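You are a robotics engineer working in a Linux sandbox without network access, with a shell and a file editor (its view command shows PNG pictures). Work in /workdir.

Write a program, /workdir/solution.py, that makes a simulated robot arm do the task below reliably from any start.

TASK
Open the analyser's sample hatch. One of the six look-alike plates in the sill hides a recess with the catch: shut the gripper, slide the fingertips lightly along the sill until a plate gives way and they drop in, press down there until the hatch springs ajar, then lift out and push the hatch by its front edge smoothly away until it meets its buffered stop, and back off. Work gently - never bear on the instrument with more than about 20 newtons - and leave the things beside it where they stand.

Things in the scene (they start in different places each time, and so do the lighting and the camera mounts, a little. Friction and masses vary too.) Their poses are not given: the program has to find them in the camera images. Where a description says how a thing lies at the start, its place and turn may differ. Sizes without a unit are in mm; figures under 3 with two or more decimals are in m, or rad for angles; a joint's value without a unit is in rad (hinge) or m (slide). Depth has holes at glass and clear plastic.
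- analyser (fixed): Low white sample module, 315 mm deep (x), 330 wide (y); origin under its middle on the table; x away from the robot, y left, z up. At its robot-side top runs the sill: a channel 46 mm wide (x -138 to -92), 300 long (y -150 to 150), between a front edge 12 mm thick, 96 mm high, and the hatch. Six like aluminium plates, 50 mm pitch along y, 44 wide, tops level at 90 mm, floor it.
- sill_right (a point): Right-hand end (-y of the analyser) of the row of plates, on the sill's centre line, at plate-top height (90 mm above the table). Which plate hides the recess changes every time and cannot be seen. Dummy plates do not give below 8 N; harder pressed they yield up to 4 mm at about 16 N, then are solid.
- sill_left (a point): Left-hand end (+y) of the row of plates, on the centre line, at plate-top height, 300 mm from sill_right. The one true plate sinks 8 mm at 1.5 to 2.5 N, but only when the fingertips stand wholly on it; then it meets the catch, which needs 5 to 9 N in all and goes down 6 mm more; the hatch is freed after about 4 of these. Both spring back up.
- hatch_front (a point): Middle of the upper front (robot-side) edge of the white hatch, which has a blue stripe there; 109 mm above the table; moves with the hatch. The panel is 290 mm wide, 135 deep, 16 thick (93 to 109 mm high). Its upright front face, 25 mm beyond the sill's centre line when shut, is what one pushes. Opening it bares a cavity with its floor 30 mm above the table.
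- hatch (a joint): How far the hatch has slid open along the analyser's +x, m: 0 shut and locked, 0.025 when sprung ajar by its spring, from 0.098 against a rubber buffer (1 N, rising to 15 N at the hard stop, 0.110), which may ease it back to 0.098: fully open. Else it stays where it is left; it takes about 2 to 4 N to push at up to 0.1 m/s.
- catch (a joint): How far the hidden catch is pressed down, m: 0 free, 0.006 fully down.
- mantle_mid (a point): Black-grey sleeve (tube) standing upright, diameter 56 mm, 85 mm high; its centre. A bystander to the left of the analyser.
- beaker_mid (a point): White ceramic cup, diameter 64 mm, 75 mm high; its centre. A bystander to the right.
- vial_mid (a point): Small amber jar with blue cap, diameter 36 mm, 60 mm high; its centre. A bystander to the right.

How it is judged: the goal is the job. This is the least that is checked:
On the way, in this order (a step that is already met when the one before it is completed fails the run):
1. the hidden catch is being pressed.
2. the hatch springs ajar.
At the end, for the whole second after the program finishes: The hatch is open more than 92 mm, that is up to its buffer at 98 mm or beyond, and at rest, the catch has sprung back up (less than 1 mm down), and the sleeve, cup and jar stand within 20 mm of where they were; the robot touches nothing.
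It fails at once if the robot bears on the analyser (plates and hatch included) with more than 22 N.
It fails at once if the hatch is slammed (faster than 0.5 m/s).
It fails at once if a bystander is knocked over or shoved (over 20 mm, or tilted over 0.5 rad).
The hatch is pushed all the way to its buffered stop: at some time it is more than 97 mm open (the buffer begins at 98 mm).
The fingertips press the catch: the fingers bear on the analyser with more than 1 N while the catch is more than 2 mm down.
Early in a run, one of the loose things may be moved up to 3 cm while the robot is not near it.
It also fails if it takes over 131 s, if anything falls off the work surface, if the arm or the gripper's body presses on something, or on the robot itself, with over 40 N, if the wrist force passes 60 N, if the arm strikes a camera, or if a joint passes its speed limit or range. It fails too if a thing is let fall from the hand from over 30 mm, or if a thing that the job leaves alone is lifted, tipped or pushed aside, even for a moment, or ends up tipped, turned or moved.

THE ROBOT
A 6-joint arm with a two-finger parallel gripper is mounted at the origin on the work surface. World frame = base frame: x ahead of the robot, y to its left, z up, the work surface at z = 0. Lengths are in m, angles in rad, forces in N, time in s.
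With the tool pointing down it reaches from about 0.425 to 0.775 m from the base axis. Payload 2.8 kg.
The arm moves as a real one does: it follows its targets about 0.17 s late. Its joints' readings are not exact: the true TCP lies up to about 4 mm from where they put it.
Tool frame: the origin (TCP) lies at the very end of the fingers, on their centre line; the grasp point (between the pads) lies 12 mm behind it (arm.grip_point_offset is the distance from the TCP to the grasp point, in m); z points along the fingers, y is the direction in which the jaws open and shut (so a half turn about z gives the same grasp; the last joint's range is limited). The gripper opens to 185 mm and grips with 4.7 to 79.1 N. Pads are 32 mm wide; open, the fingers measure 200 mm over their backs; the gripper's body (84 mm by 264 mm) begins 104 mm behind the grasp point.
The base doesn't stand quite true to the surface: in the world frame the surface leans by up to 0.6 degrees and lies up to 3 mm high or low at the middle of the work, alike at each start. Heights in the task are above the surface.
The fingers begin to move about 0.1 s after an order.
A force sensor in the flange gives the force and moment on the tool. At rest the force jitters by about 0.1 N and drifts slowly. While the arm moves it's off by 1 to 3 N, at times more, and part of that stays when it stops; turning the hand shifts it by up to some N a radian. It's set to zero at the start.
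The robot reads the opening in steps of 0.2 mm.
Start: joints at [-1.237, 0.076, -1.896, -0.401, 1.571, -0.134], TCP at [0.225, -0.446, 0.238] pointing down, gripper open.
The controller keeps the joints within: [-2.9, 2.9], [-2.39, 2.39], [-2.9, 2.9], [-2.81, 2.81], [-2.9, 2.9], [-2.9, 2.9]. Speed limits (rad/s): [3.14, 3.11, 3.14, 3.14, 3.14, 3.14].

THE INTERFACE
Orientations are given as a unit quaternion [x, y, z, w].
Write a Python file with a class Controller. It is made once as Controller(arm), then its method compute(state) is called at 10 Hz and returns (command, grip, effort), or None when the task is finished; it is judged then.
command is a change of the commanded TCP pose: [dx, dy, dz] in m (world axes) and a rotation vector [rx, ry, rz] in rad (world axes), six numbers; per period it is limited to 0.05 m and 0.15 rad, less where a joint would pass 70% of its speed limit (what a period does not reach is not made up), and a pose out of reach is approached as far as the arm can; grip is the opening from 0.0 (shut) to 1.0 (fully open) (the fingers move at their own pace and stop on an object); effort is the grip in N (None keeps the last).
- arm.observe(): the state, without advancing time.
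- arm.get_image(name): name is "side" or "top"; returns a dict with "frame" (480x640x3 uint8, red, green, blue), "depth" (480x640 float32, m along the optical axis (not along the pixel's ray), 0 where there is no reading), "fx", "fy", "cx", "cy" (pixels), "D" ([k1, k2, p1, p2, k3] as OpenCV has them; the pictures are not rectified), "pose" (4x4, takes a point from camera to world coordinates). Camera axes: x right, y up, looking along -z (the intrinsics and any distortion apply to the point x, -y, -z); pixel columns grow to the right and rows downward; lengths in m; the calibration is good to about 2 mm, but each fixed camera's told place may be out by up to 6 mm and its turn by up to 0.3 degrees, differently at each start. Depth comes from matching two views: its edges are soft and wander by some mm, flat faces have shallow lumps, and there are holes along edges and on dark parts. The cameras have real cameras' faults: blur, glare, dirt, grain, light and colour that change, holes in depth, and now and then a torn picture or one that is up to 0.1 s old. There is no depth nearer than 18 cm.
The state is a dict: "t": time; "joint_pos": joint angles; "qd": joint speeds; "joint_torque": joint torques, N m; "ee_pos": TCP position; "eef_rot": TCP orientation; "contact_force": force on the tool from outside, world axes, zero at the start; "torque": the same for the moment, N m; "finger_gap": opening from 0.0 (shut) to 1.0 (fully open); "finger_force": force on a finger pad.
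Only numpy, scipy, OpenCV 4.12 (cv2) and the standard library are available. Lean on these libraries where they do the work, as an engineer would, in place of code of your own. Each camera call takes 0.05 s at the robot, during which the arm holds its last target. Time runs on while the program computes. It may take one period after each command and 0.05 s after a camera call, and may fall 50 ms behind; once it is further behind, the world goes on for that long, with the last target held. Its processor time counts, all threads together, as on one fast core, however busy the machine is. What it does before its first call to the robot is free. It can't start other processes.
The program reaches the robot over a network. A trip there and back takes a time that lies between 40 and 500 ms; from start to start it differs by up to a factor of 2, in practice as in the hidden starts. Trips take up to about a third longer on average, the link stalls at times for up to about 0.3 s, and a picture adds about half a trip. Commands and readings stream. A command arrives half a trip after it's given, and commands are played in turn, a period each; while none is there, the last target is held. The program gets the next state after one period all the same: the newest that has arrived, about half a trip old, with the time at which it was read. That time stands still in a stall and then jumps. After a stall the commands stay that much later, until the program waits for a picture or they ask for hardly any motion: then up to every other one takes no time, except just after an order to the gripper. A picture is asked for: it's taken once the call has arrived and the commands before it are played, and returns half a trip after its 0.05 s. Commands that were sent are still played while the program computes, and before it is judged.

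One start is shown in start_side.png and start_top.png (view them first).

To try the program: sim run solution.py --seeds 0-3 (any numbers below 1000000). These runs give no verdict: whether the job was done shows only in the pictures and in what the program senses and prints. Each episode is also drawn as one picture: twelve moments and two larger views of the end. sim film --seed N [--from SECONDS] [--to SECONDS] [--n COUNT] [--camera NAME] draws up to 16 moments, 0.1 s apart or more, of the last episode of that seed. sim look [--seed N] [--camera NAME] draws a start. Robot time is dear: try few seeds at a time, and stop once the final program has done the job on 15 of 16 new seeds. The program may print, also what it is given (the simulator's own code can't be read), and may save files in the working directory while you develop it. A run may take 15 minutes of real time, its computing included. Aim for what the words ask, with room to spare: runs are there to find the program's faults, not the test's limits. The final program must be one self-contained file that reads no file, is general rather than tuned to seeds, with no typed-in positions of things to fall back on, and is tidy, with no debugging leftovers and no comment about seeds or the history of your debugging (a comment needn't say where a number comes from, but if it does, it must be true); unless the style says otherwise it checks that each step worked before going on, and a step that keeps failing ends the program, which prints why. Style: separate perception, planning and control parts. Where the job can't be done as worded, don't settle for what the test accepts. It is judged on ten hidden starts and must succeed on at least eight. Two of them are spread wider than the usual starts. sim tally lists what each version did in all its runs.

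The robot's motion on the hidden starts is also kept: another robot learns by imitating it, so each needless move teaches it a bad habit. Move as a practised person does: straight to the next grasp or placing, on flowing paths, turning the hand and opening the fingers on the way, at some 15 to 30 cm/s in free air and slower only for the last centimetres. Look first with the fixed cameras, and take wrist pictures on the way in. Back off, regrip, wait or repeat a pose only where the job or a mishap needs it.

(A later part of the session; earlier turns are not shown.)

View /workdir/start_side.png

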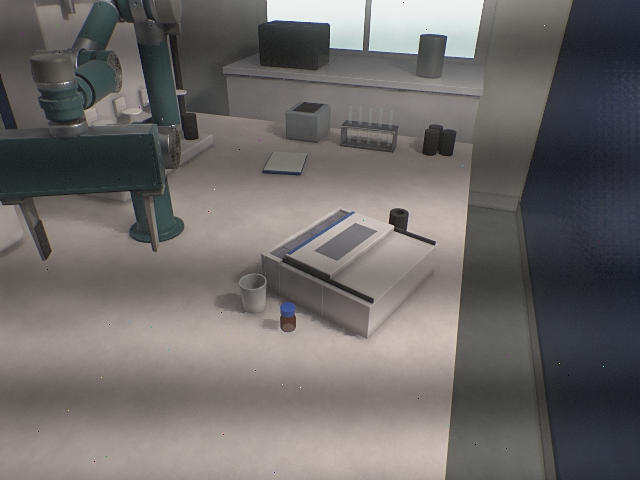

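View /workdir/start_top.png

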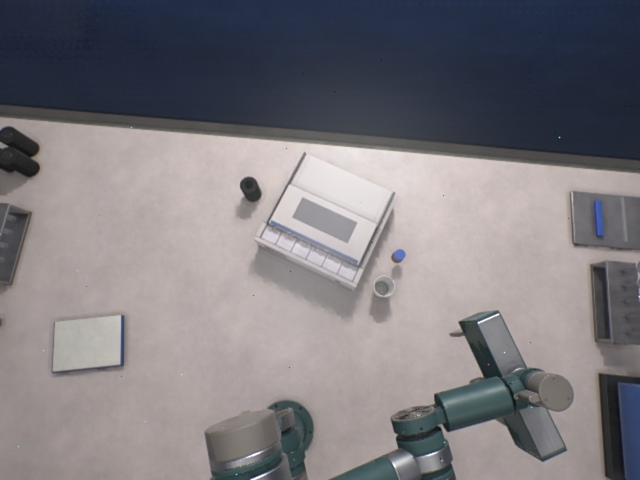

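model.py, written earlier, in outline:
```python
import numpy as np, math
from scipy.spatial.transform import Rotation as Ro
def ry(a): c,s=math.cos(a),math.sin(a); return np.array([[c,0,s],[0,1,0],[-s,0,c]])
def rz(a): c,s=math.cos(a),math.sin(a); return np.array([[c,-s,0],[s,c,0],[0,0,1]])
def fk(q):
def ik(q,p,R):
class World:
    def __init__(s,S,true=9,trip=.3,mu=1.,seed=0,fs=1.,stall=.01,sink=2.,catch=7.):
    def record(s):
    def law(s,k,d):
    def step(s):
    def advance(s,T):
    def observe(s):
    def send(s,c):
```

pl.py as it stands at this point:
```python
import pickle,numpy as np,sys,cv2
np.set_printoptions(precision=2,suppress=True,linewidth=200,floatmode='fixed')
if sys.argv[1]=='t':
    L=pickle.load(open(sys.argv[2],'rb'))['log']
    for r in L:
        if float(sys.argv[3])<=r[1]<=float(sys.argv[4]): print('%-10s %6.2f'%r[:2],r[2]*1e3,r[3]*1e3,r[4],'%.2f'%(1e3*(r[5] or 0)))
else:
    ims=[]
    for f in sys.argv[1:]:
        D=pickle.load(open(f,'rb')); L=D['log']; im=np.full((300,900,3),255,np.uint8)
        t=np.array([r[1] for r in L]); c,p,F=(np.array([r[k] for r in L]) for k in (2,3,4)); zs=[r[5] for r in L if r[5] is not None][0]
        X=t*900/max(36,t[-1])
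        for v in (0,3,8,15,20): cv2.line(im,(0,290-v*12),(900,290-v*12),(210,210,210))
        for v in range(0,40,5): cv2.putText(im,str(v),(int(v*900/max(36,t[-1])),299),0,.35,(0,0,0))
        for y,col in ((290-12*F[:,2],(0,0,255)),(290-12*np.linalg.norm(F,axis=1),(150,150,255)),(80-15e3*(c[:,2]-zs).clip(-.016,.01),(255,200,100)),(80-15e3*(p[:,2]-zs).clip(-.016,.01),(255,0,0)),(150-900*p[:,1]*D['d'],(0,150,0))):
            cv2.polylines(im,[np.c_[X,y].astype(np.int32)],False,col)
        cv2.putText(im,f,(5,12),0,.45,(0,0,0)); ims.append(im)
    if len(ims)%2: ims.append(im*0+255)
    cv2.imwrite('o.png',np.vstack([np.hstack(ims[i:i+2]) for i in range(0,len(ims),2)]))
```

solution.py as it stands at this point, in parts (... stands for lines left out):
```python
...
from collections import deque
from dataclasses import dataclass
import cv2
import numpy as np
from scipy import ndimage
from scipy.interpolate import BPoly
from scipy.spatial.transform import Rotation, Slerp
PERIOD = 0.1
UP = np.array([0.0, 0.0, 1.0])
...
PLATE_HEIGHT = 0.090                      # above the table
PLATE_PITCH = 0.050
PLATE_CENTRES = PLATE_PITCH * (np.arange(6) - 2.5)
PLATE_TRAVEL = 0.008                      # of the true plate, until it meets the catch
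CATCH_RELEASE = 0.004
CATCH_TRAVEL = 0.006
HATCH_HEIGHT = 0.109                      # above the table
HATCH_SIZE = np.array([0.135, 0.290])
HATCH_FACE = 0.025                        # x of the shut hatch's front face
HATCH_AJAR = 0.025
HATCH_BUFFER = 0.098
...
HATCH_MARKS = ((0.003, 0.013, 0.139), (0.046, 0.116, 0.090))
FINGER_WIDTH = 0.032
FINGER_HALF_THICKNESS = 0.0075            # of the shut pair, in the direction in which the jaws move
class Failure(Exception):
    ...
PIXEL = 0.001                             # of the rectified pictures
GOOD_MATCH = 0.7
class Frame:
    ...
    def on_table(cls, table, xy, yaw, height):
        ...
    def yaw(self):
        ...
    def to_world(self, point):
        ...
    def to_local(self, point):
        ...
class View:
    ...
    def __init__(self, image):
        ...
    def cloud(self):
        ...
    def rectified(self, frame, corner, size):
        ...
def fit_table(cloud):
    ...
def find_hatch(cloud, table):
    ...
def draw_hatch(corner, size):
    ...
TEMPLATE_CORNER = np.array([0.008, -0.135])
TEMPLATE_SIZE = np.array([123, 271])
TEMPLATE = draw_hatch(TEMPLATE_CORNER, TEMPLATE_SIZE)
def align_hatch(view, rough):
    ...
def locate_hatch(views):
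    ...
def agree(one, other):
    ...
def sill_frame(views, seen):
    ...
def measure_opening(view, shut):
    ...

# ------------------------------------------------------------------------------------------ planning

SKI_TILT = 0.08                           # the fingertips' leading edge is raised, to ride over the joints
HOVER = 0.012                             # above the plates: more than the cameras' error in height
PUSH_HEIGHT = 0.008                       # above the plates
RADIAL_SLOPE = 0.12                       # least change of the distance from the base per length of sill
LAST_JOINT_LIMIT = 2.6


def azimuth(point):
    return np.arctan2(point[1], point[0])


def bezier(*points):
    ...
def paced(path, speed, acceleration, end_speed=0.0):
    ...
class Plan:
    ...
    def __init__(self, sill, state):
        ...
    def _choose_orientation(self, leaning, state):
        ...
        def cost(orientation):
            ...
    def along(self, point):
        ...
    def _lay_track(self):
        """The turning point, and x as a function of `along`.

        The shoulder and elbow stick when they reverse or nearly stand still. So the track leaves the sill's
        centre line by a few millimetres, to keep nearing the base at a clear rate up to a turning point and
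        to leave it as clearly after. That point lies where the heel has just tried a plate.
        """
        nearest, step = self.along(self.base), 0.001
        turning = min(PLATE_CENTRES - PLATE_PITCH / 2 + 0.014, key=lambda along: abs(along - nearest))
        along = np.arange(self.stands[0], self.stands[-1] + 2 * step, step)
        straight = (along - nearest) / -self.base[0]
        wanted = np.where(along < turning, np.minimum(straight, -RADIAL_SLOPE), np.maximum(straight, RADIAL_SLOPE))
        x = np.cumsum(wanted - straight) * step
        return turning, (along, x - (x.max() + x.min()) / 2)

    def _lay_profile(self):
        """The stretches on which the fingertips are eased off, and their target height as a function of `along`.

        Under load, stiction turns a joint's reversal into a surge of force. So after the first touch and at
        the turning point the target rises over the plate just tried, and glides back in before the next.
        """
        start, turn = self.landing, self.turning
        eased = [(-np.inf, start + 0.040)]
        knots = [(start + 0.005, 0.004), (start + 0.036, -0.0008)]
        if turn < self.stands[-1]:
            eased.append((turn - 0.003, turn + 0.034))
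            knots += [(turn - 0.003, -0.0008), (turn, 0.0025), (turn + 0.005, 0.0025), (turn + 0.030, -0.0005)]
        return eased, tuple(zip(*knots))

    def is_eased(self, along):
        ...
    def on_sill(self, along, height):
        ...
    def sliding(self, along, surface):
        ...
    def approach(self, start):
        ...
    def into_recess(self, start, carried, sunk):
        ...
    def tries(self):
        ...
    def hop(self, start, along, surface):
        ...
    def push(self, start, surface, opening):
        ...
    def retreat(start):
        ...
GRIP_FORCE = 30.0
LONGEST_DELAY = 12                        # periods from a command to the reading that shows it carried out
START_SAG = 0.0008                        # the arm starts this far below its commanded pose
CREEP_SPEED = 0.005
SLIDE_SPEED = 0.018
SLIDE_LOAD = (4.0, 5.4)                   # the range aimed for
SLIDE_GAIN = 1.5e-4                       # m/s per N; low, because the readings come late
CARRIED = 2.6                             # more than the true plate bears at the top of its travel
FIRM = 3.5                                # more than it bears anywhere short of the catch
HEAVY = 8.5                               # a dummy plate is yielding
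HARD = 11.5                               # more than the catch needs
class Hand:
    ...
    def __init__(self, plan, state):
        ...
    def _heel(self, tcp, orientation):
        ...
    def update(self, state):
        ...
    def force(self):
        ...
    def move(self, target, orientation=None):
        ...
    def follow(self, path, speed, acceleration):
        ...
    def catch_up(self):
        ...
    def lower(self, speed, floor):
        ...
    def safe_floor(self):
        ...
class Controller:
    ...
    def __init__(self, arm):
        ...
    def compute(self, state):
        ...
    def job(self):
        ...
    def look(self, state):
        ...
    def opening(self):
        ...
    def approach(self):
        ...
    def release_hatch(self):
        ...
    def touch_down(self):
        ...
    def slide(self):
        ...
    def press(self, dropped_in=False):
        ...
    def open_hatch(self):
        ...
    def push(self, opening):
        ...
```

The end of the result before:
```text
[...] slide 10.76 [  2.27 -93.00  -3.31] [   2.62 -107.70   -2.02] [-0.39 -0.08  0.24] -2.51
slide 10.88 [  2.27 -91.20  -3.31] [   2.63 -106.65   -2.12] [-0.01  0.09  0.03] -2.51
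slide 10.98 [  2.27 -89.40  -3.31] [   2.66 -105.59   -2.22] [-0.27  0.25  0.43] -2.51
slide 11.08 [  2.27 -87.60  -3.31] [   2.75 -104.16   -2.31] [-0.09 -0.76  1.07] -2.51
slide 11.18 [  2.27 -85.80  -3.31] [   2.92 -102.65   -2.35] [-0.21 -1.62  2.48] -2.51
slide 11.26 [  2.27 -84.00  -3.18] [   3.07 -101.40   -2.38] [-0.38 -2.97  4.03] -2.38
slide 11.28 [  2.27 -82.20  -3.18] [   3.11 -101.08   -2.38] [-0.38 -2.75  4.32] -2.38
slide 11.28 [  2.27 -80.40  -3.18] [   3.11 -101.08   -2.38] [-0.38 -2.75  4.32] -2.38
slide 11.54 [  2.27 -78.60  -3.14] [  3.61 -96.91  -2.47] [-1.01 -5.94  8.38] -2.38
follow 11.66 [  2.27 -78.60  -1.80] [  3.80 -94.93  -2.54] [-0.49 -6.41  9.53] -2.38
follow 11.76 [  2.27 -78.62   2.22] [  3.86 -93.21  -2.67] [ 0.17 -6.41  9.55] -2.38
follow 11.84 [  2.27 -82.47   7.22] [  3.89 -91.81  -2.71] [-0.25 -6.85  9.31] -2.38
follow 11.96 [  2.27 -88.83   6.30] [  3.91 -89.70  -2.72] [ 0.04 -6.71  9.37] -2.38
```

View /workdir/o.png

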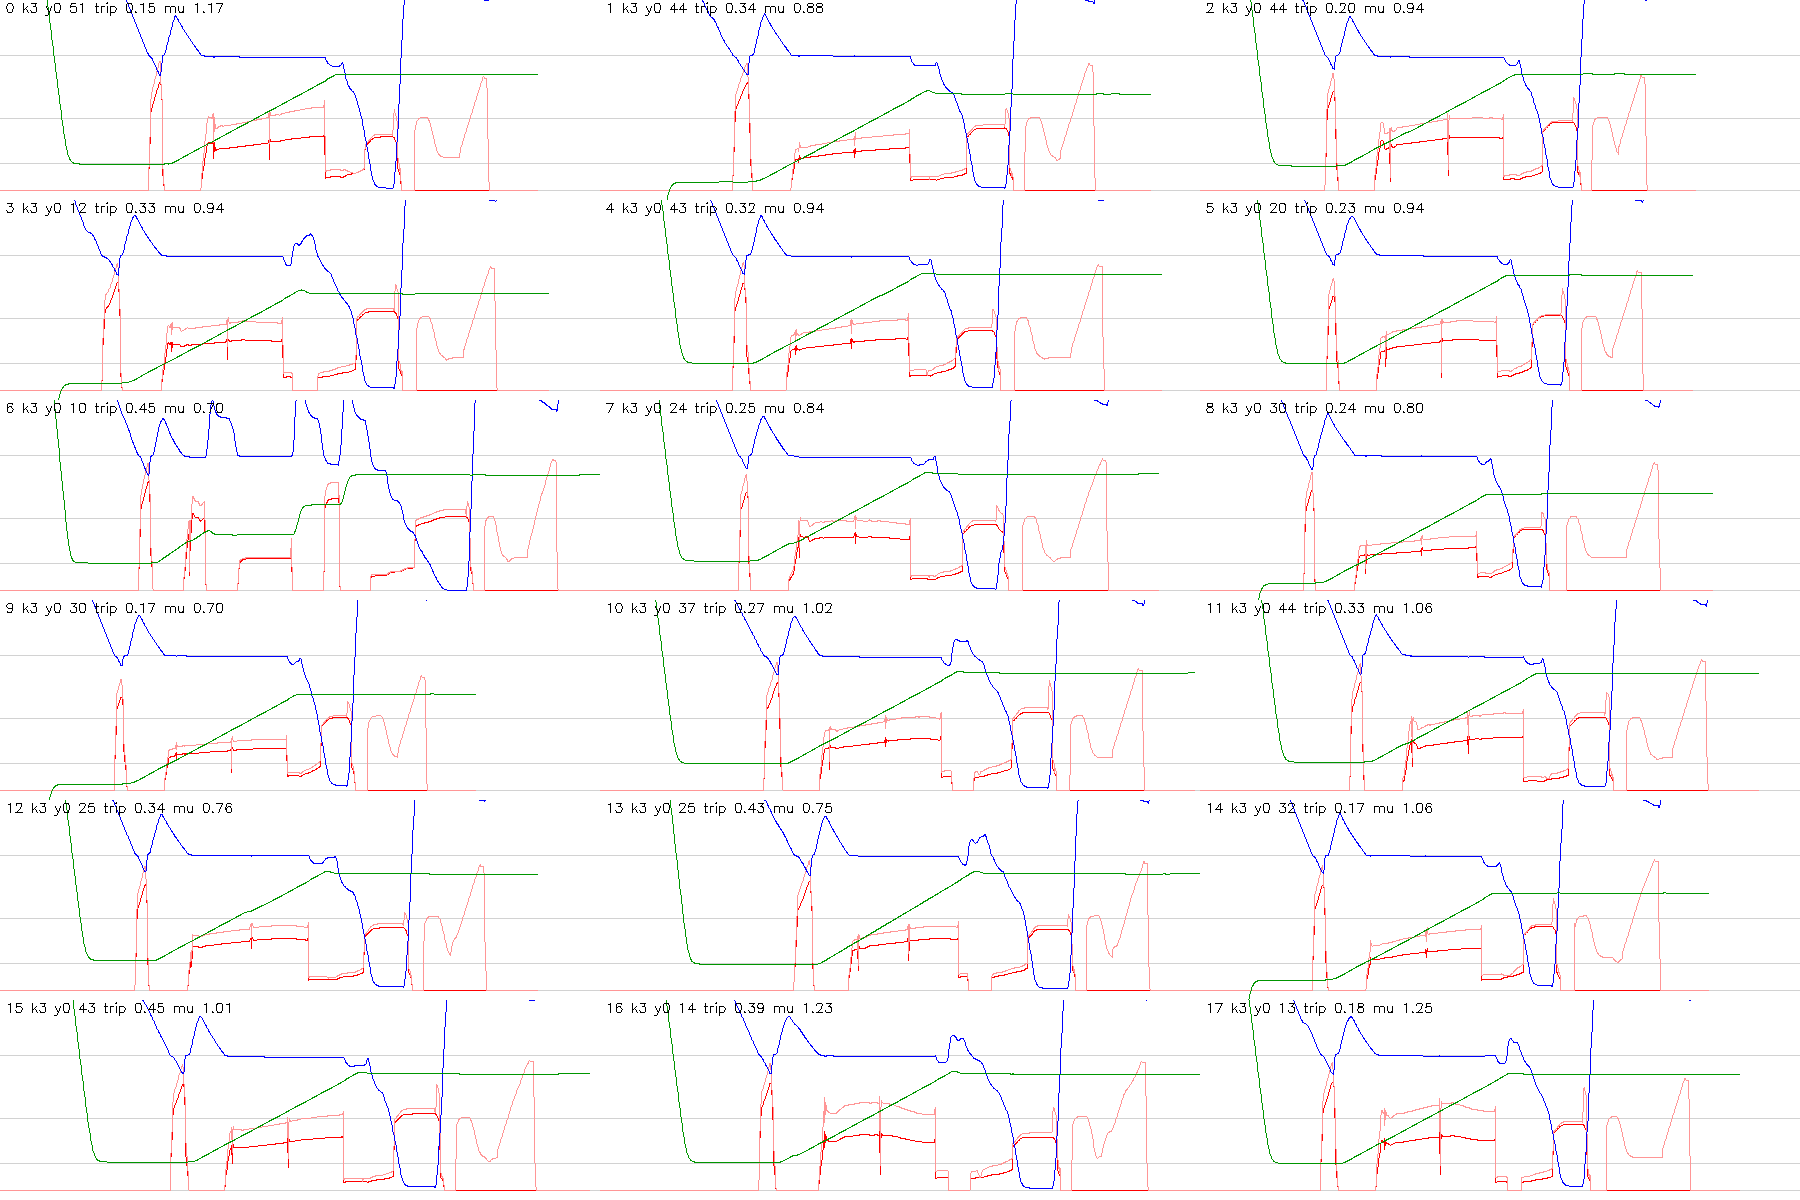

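```bash
cd /workdir && python3 - <<'E'
from model import *
p,R,J=fk(Q0)
for r in (.38,.40,.43,.46,.5,.55,.6,.65):
    q=Q0.copy()
    for u in np.linspace(0,1,30): q=ik(q,p*(1-u)+u*np.array([r*np.cos(-1.1),r*np.sin(-1.1),.09]),R)
    J=fk(q)[2]; d=np.linalg.inv(J); a=d[:,:2]@[np.cos(-1.1),np.sin(-1.1)]; b=d[:,2]
    print(r,np.round(a[1:4],2),np.round(b[1:4],2),'J2 dz/dr',round(-b[1]/a[1],2))
E
grep -n "origin" stats.py | head; ls data/old | head -40
```

```text
0.38 [2.13 3.11 0.97] [-4.81  2.    6.81] J2 dz/dr 2.25
0.4 [2.03 3.17 1.14] [-4.33  1.82  6.15] J2 dz/dr 2.13
0.43 [1.93 3.26 1.33] [-3.75  1.61  5.36] J2 dz/dr 1.94
0.46 [1.88 3.35 1.47] [-3.31  1.45  4.76] J2 dz/dr 1.76
0.5 [1.86 3.49 1.63] [-2.84  1.29  4.14] J2 dz/dr 1.53
0.55 [1.88 3.69 1.81] [-2.4   1.16  3.57] J2 dz/dr 1.28
0.6 [1.96 3.95 1.99] [-2.07  1.09  3.15] J2 dz/dr 1.06
0.65 [2.1  4.33 2.23] [-1.79  1.05  2.84] J2 dz/dr 0.86
run_445_-64.pkl
run_476_-129.pkl
run_490_22.pkl
run_501_-41.pkl
run_505_-45.pkl
run_505_115.pkl
run_516_-56.pkl
run_529_194.pkl
run_535_159.pkl
run_545_48.pkl
run_555_73.pkl
run_564_101.pkl
run_569_-18.pkl
run_575_93.pkl
run_577_57.pkl
run_588_48.pkl
```

```bash
cd /workdir && cp head.py head_v8.py && cp tail.py tail_v8.py && python3 - <<'E'
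s=open('tail.py').read()
s=s.replace("""        wanted = np.where(along < turning, np.minimum(straight, -RADIAL_SLOPE), np.maximum(straight, RADIAL_SLOPE))
""","""        inward = np.where(along < self.landing + P['gl'], P['gs'] / -self.base[0], RADIAL_SLOPE)
        wanted = np.where(along < turning, np.minimum(straight, -inward), np.maximum(straight, RADIAL_SLOPE))
""").replace("LAST_JOINT_LIMIT = 2.6","LAST_JOINT_LIMIT = 2.6\nP=dict(gl=.04,gs=.06)")
open('solution.py','w').write(open('head.py').read()+s)
E
B='mid=1,last=1,k=3,early=1,fs=(.8,1.2),stall=.02,sag=.0002'
python3 off.py 0-60 "$B,xr=(.39,.45),yr=(-.05,.05),gs=.05" "$B,xr=(.39,.45),yr=(-.05,.05),gs=.13" "$B,xr=(.39,.45),yr=(-.05,.05),gs=.15" "$B,xr=(.39,.45),yr=(-.05,.05),gs=.17"  "$B,xr=(.45,.6),gs=.05" "$B,xr=(.45,.6),gs=.13" "$B,xr=(.45,.6),gs=.15" "$B,xr=(.45,.6),gs=.17"
```

```text
mid=1,last=1,k=3,early=1,fs=(.8,1.2),stall=.02,sag=.0002,xr=(.39,.45),yr=(-.05,.05),gs=.05 ok 60 / 60 fallback 3 {'peak': 14.337, 't': 29.624, 'Nmax': 5.898, 'lost': 0.2, 'heavy': 0.013}
mid=1,last=1,k=3,early=1,fs=(.8,1.2),stall=.02,sag=.0002,xr=(.39,.45),yr=(-.05,.05),gs=.13 ok 60 / 60 fallback 0 {'peak': 14.346, 't': 29.323, 'Nmax': 5.509, 'lost': 0.181, 'heavy': 0.0}
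mid=1,last=1,k=3,early=1,fs=(.8,1.2),stall=.02,sag=.0002,xr=(.39,.45),yr=(-.05,.05),gs=.15 ok 60 / 60 fallback 0 {'peak': 14.345, 't': 29.316, 'Nmax': 5.478, 'lost': 0.18, 'heavy': 0.0}
mid=1,last=1,k=3,early=1,fs=(.8,1.2),stall=.02,sag=.0002,xr=(.39,.45),yr=(-.05,.05),gs=.17 ok 60 / 60 fallback 0 {'peak': 14.335, 't': 29.341, 'Nmax': 5.508, 'lost': 0.18, 'heavy': 0.0}
mid=1,last=1,k=3,early=1,fs=(.8,1.2),stall=.02,sag=.0002,xr=(.45,.6),gs=.05 ok 60 / 60 fallback 0 {'peak': 14.384, 't': 29.602, 'Nmax': 4.846, 'lost': 0.184, 'heavy': 0.0}
mid=1,last=1,k=3,early=1,fs=(.8,1.2),stall=.02,sag=.0002,xr=(.45,.6),gs=.13 ok 60 / 60 fallback 0 {'peak': 14.371, 't': 29.595, 'Nmax': 4.819, 'lost': 0.183, 'heavy': 0.0}
mid=1,last=1,k=3,early=1,fs=(.8,1.2),stall=.02,sag=.0002,xr=(.45,.6),gs=.15 ok 60 / 60 fallback 0 {'peak': 14.375, 't': 29.6, 'Nmax': 4.829, 'lost': 0.183, 'heavy': 0.0}
mid=1,last=1,k=3,early=1,fs=(.8,1.2),stall=.02,sag=.0002,xr=(.45,.6),gs=.17 ok 60 / 60 fallback 0 {'peak': 14.387, 't': 29.615, 'Nmax': 4.846, 'lost': 0.183, 'heavy': 0.0}
```

```bash
cd /workdir && python3 - <<'E'
s=open('tail.py').read()
s=s.replace("""LAST_JOINT_LIMIT = 2.6
""","""FIRST_GLIDE = 0.040                       # length of sill over which the fingertips come down after the first touch
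GLIDE_LEVER = 0.15                        # divided by the sill's distance from the base: the least slope there
LAST_JOINT_LIMIT = 2.6
""")
s=s.replace("""        to leave it as clearly after. That point lies where the heel has just tried a plate.
""","""        to leave it as clearly after. That point lies where the heel has just tried a plate. During the first
        glide the track nears the base faster still, or coming down would reverse the shoulder.
""")
s=s.replace("""        wanted = np.where(along < turning, np.minimum(straight, -RADIAL_SLOPE), np.maximum(straight, RADIAL_SLOPE))
""","""        inward = np.where(along < self.landing + FIRST_GLIDE, GLIDE_LEVER / -self.base[0], RADIAL_SLOPE)
        wanted = np.where(along < turning, np.minimum(straight, -inward), np.maximum(straight, RADIAL_SLOPE))
""")
s=s.replace("""        eased = [(-np.inf, start + 0.040)]
        knots = [(start + 0.005, 0.004), (start + 0.036, -0.0008)]
""","""        eased = [(-np.inf, start + FIRST_GLIDE)]
        knots = [(start + 0.005, 0.004), (start + FIRST_GLIDE - 0.004, -0.0008)]
""")
open('tail.py','w').write(s)
E
cat head.py tail.py > solution.py; awk 'length>120' solution.py; diff tail_v8.py tail.py
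B='fs=(.8,1.2),stall=.02,sag=.0002'
python3 off.py 100-180 "$B,xr=(.39,.62)" ; python3 off.py 200-260 "$B,xr=(.39,.46),mid=1,last=1,k=5"; python3 off.py 300-360 "$B,xr=(.39,.62),err=1.6"
```

```text
8a9,10
> FIRST_GLIDE = 0.040                       # length of sill over which the fingertips come down after the first touch
> GLIDE_LEVER = 0.15                        # divided by the sill's distance from the base: the least slope there
72c74,75
<         to leave it as clearly after. That point lies where the heel has just tried a plate.
---
>         to leave it as clearly after. That point lies where the heel has just tried a plate. During the first
>         glide the track nears the base faster still, or coming down would reverse the shoulder.
78c81,82
<         wanted = np.where(along < turning, np.minimum(straight, -RADIAL_SLOPE), np.maximum(straight, RADIAL_SLOPE))
---
>         inward = np.where(along < self.landing + FIRST_GLIDE, GLIDE_LEVER / -self.base[0], RADIAL_SLOPE)
>         wanted = np.where(along < turning, np.minimum(straight, -inward), np.maximum(straight, RADIAL_SLOPE))
89,90c93,94
<         eased = [(-np.inf, start + 0.040)]
<         knots = [(start + 0.005, 0.004), (start + 0.036, -0.0008)]
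---
>         eased = [(-np.inf, start + FIRST_GLIDE)]
>         knots = [(start + 0.005, 0.004), (start + FIRST_GLIDE - 0.004, -0.0008)]
fs=(.8,1.2),stall=.02,sag=.0002,xr=(.39,.62) ok 80 / 80 fallback 0 {'peak': 14.359, 't': 27.856, 'Nmax': 4.196, 'lost': 0.122, 'heavy': 0.0}
fs=(.8,1.2),stall=.02,sag=.0002,xr=(.39,.46),mid=1,last=1,k=5 ok 60 / 60 fallback 0 {'peak': 14.261, 't': 34.819, 'Nmax': 5.508, 'lost': 0.149, 'heavy': 0.0}
319 True peak 16.5 t 31.6 k 0 Nmax 1.0 lost 0.99 heavy 0.00 maxh 107 y0 211 [ 3.8  8.8 10.5] The hatch is not free yet; trying the plates one by one.
350 True peak 16.5 t 23.3 k 0 Nmax 0.0 lost 1.00 heavy 0.00 maxh 106 y0 12 [-1.9  8.4  5.1] The hatch is not free yet; trying the plates one by one.
352 True peak 16.4 t 67.0 k 4 Nmax 5.6 lost 0.14 heavy 0.00 maxh 107 y0 69 [-2.9 -9.2 -0.2] The hatch is not free yet; trying the plates one by one.
fs=(.8,1.2),stall=.02,sag=.0002,xr=(.39,.62),err=1.6 ok 60 / 60 fallback 3 {'peak': 14.327, 't': 28.836, 'Nmax': 4.295, 'lost': 0.144, 'heavy': 0.0}
```

```bash
cd /workdir && cat solution.py logw.py > dev.py && rm -f data/run_*.pkl && sim run dev.py --seeds 1003 && python3 pl.py data/run_*
```

```text
seed 1003: ran (35.38 s)
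  peaks (forces smoothed over 0.04 s; joint_speed as a share of its limit): {'wrist_N': 14.88, 'joint_speed': 0.33}
  printed:
    opening 0.024 pictures so far 3
    opening 0.097 pictures so far 4
    Done: the hatch is seen 97 mm open.
    data/run_419_-64.pkl dir -1.0 y0 2 surface -0.1 {0, np.int64(1), np.int64(2), np.int64(4)}
seed 1003 drawn, picture: /workdir/pics/film_46_1003.png
1 run
```

View /workdir/o.png

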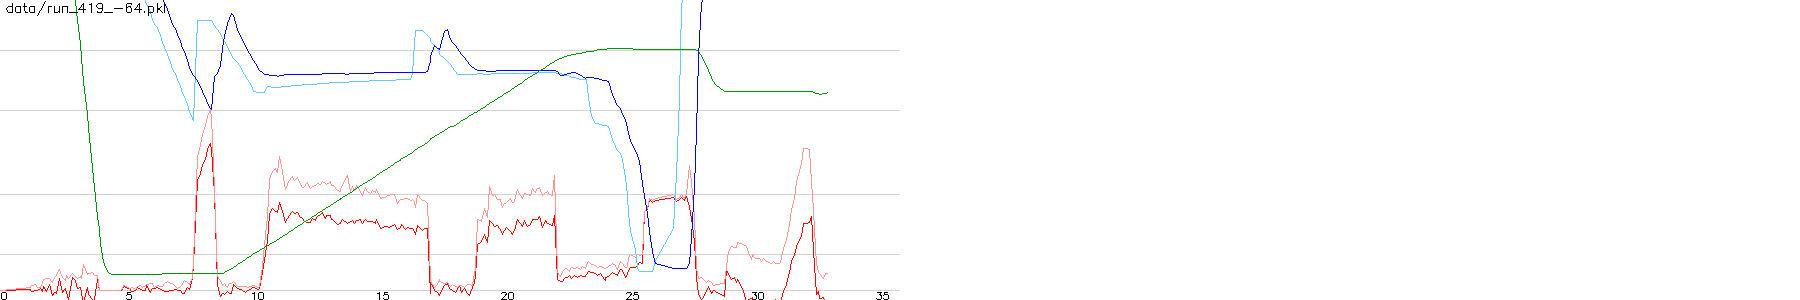

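```bash
cd /workdir && sim run solution.py --seeds 2000-2003
```

```text
seed 2000: ran (23.29 s, 0.25 s of it while the program computed)
  peaks (forces smoothed over 0.04 s; joint_speed as a share of its limit): {'wrist_N': 14.74, 'joint_speed': 0.26}
  printed:
    Done: the hatch is seen 97 mm open.
seed 2001: ran (28.45 s, 0.25 s of it while the program computed)
  peaks (forces smoothed over 0.04 s; joint_speed as a share of its limit): {'wrist_N': 14.06, 'joint_speed': 0.17}
  printed:
    Done: the hatch is seen 97 mm open.
seed 2002: ran (30.54 s, 0.33 s of it while the program computed)
  peaks (forces smoothed over 0.04 s; joint_speed as a share of its limit): {'wrist_N': 13.15, 'joint_speed': 0.26}
  printed:
    Done: the hatch is seen 97 mm open.
seed 2003: ran (24.5 s, 0.12 s of it while the program computed)
  peaks (forces smoothed over 0.04 s; joint_speed as a share of its limit): {'wrist_N': 14.57, 'joint_speed': 0.33}
  printed:
    Done: the hatch is seen 97 mm open.
seed 2000 drawn, picture: /workdir/pics/film_50_2000.png
seed 2001 drawn, picture: /workdir/pics/film_50_2001.png
seed 2002 drawn, picture: /workdir/pics/film_50_2002.png
seed 2003 drawn, picture: /workdir/pics/film_50_2003.png
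4 run
```

View /workdir/pics/film_50_2002.png

```bash
cd /workdir && sim run solution.py --seeds 2004-2007
```

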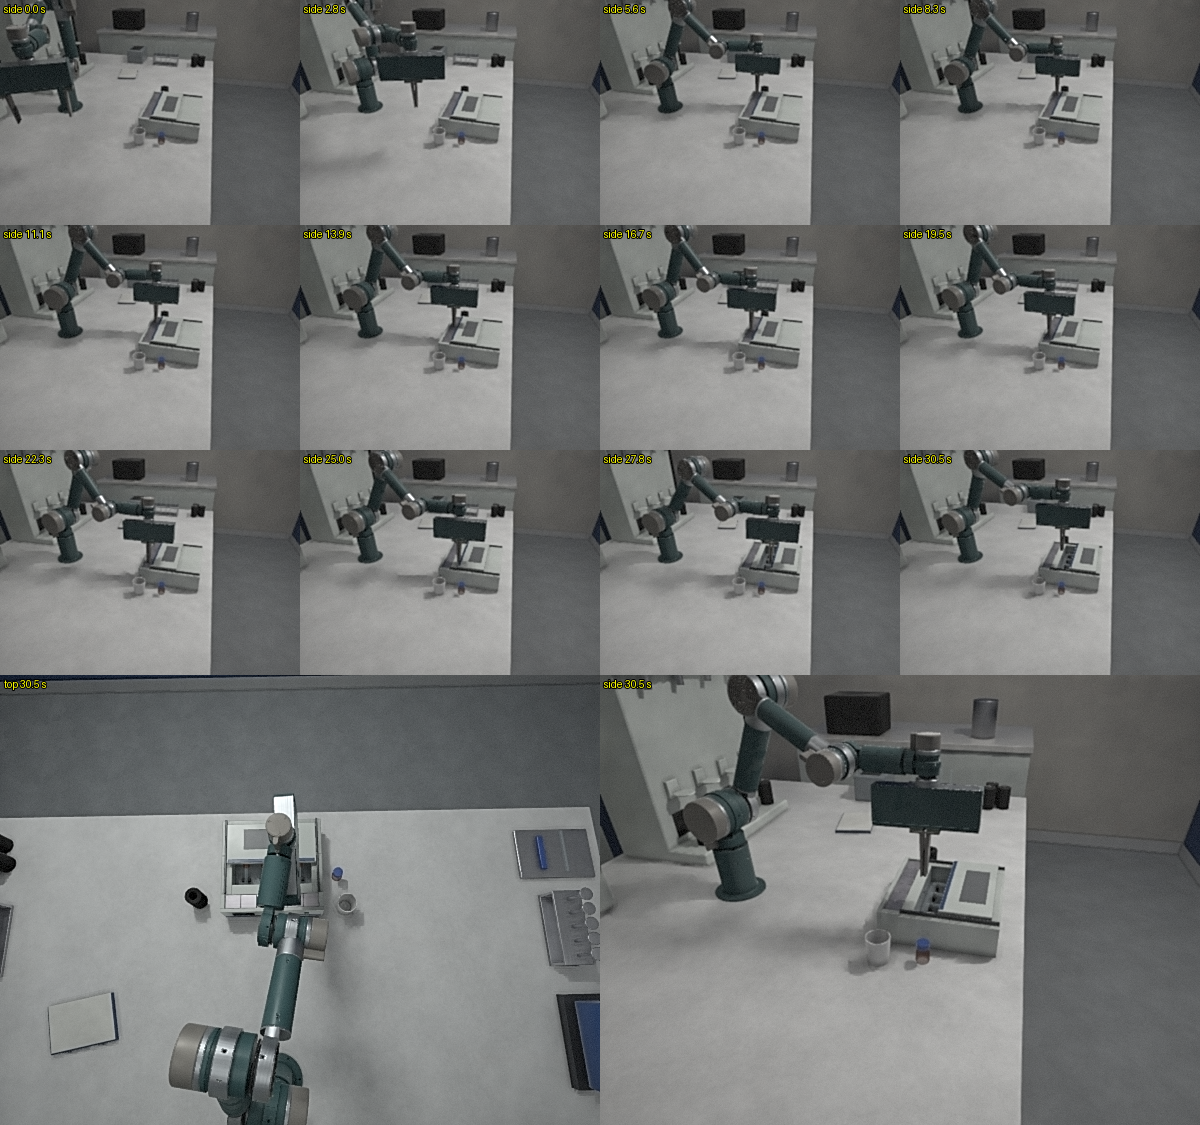

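```text
seed 2004: ran (28.86 s, 0.09 s of it while the program computed)
  peaks (forces smoothed over 0.04 s; joint_speed as a share of its limit): {'wrist_N': 13.49, 'joint_speed': 0.3}
  printed:
    Done: the hatch is seen 96 mm open.
seed 2005: ran (26.01 s, 0.06 s of it while the program computed)
  peaks (forces smoothed over 0.04 s; joint_speed as a share of its limit): {'wrist_N': 13.98, 'joint_speed': 0.25}
  printed:
    Done: the hatch is seen 97 mm open.
seed 2006: ran (18.95 s, 0.08 s of it while the program computed)
  peaks (forces smoothed over 0.04 s; joint_speed as a share of its limit): {'wrist_N': 13.16, 'joint_speed': 0.23}
  printed:
    Done: the hatch is seen 97 mm open.
seed 2007: ran (17.77 s, 0.07 s of it while the program computed)
  peaks (forces smoothed over 0.04 s; joint_speed as a share of its limit): {'wrist_N': 10.62, 'joint_speed': 0.33}
  printed:
    Done: the hatch is seen 97 mm open.
seed 2004 drawn, picture: /workdir/pics/film_54_2004.png
seed 2005 drawn, picture: /workdir/pics/film_54_2005.png
seed 2006 drawn, picture: /workdir/pics/film_54_2006.png
seed 2007 drawn, picture: /workdir/pics/film_54_2007.png
4 run
```

```bash
cd /workdir && sim run solution.py --seeds 2008-2011
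```

```text
seed 2008: ran (19.81 s)
  peaks (forces smoothed over 0.04 s; joint_speed as a share of its limit): {'wrist_N': 13.73, 'joint_speed': 0.37}
  printed:
    Done: the hatch is seen 96 mm open.
seed 2009: ran (30.12 s, 0.19 s of it while the program computed)
  peaks (forces smoothed over 0.04 s; joint_speed as a share of its limit): {'wrist_N': 13.88, 'joint_speed': 0.24}
  printed:
    Done: the hatch is seen 97 mm open.
seed 2010: ran (33.43 s, 0.09 s of it while the program computed)
  peaks (forces smoothed over 0.04 s; joint_speed as a share of its limit): {'wrist_N': 14.88, 'joint_speed': 0.21}
  printed:
    Done: the hatch is seen 98 mm open.
seed 2011: ran (26.63 s, 0.14 s of it while the program computed)
  peaks (forces smoothed over 0.04 s; joint_speed as a share of its limit): {'wrist_N': 13.97, 'joint_speed': 0.26}
  printed:
    Done: the hatch is seen 96 mm open.
seed 2008 drawn, picture: /workdir/pics/film_58_2008.png
seed 2009 drawn, picture: /workdir/pics/film_58_2009.png
seed 2010 drawn, picture: /workdir/pics/film_58_2010.png
seed 2011 drawn, picture: /workdir/pics/film_58_2011.png
4 run
```

```bash
cd /workdir && sim run solution.py --seeds 2012-2015; sim tally
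```

```text
seed 2012: ran (23.45 s, 0.12 s of it while the program computed)
  peaks (forces smoothed over 0.04 s; joint_speed as a share of its limit): {'wrist_N': 13.16, 'joint_speed': 0.32}
  printed:
    Done: the hatch is seen 97 mm open.
seed 2013: ran (34.25 s, 0.12 s of it while the program computed)
  peaks (forces smoothed over 0.04 s; joint_speed as a share of its limit): {'wrist_N': 15.47, 'joint_speed': 0.31}
  printed:
    The hatch is not free yet; trying the plates one by one.
    Done: the hatch is seen 97 mm open.
seed 2014: ran (22.8 s, 0.07 s of it while the program computed)
  peaks (forces smoothed over 0.04 s; joint_speed as a share of its limit): {'wrist_N': 14.55, 'joint_speed': 0.23}
  printed:
    Done: the hatch is seen 96 mm open.
seed 2015: ran (28.22 s, 0.06 s of it while the program computed)
  peaks (forces smoothed over 0.04 s; joint_speed as a share of its limit): {'wrist_N': 13.79, 'joint_speed': 0.25}
  printed:
    Done: the hatch is seen 97 mm open.
seed 2012 drawn, picture: /workdir/pics/film_62_2012.png
seed 2013 drawn, picture: /workdir/pics/film_62_2013.png
seed 2014 drawn, picture: /workdir/pics/film_62_2014.png
seed 2015 drawn, picture: /workdir/pics/film_62_2015.png
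4 run
versions 1-1: 4 runs
version 2, cap.py: 12 runs, on seeds 4-15; peak wrist force 0 N, highest fall 0 mm, largest shift of a thing to be left alone 0 mm
version 3, exp.py: 1 runs, on seeds 0; peak wrist force 17 N, highest fall 0 mm, largest shift of a thing to be left alone 0 mm
version 4, exp.py: 1 runs, on seeds 0; peak wrist force 19 N, highest fall 0 mm, largest shift of a thing to be left alone 0 mm
version 5, exp.py: 1 runs, on seeds 0; peak wrist force 18 N, highest fall 0 mm, largest shift of a thing to be left alone 0 mm
version 6, dev.py: 2 runs, on seeds 0-1; peak wrist force 14 N, highest fall 0 mm, largest shift of a thing to be left alone 0 mm
version 7, dev.py: 6 runs, on seeds 2-7; peak wrist force 14 N, highest fall 0 mm, largest shift of a thing to be left alone 0 mm
version 8, dev.py: 8 runs, on seeds 8-15; peak wrist force 14 N, highest fall 0 mm, largest shift of a thing to be left alone 0 mm
version 9, dev.py: 1 runs, on seeds 5; peak wrist force 14 N, highest fall 0 mm, largest shift of a thing to be left alone 0 mm
version 10, solution.py: 8 runs, on seeds 1000-1007; peak wrist force 15 N, highest fall 0 mm, largest shift of a thing to be left alone 0 mm
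version 11, dev.py: 1 runs, on seeds 1003; peak wrist force 15 N, highest fall 0 mm, largest shift of a thing to be left alone 0 mm
version 12, dev.py: 1 runs, on seeds 1003; peak wrist force 15 N, highest fall 0 mm, largest shift of a thing to be left alone 0 mm
version 13, solution.py as it stands: 16 runs, on seeds 2000-2015; peak wrist force 16 N, highest fall 0 mm, largest shift of a thing to be left alone 0 mm
```

```bash
cd /workdir && python3 - <<'E'
import cv2,glob,numpy as np
fs=sorted(glob.glob('pics/film_*_20[01][0-9].png'),key=lambda f:f[-8:])
T=[]
for f in fs:
    im=cv2.imread(f)[675:,600:][30:370,150:550].copy(); cv2.putText(im,f[-8:-4],(5,20),0,.7,(0,255,255),2); T.append(im)
cv2.imwrite('ends.png',np.vstack([np.hstack(T[i:i+4]) for i in range(0,16,4)])); print(len(fs))
E
sim film --seed 2013 --from 6 --to 28 --n 16 --camera side
```

View /workdir/ends.png

```text
16
picture: /workdir/pics/part_0_2013.png
```

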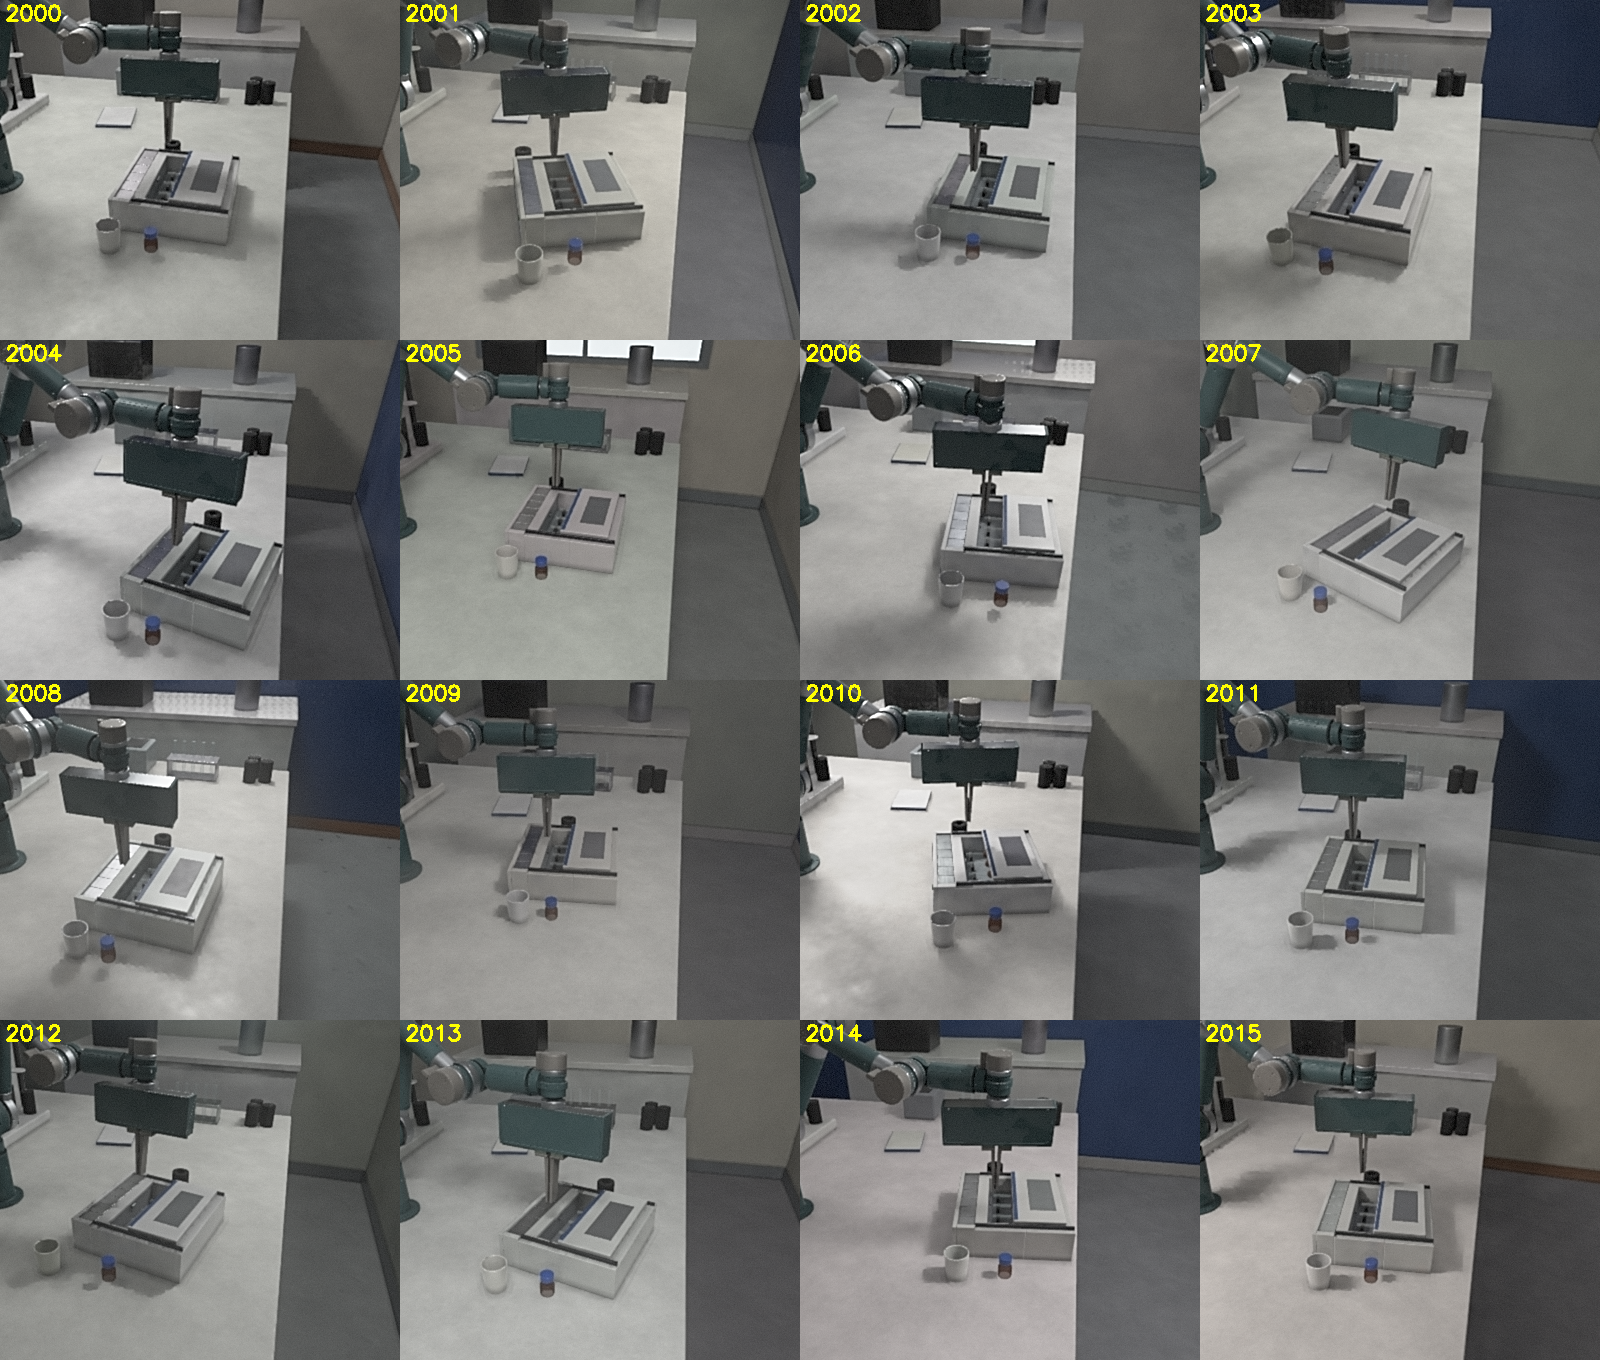

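View /workdir/pics/part_0_2013.png

```bash
cd /workdir && cat head.py tail.py | cmp - solution.py && python3 -m py_compile solution.py && grep -nE "open\(|pickle|seed|debug|TODO" solution.py; wc -l solution.py
```

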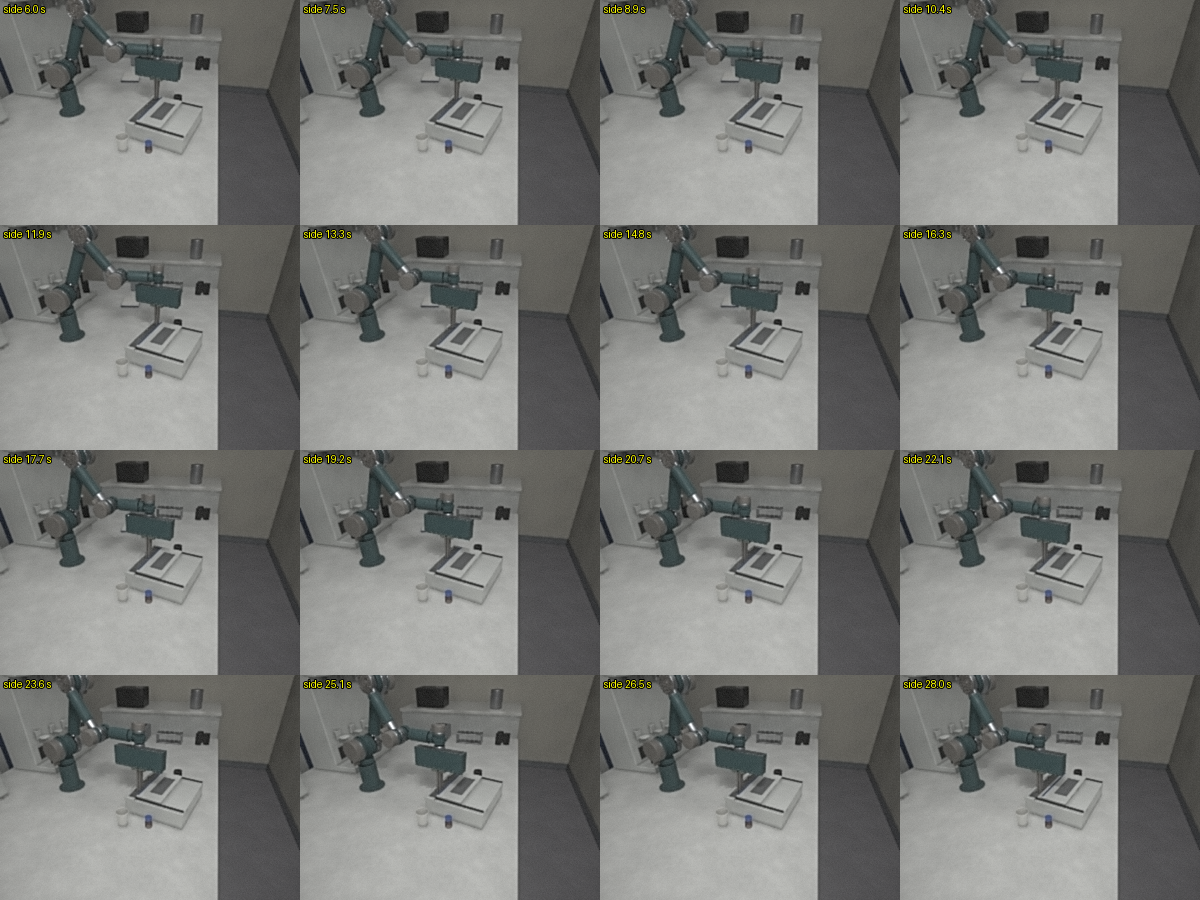

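```text
656 solution.py
```

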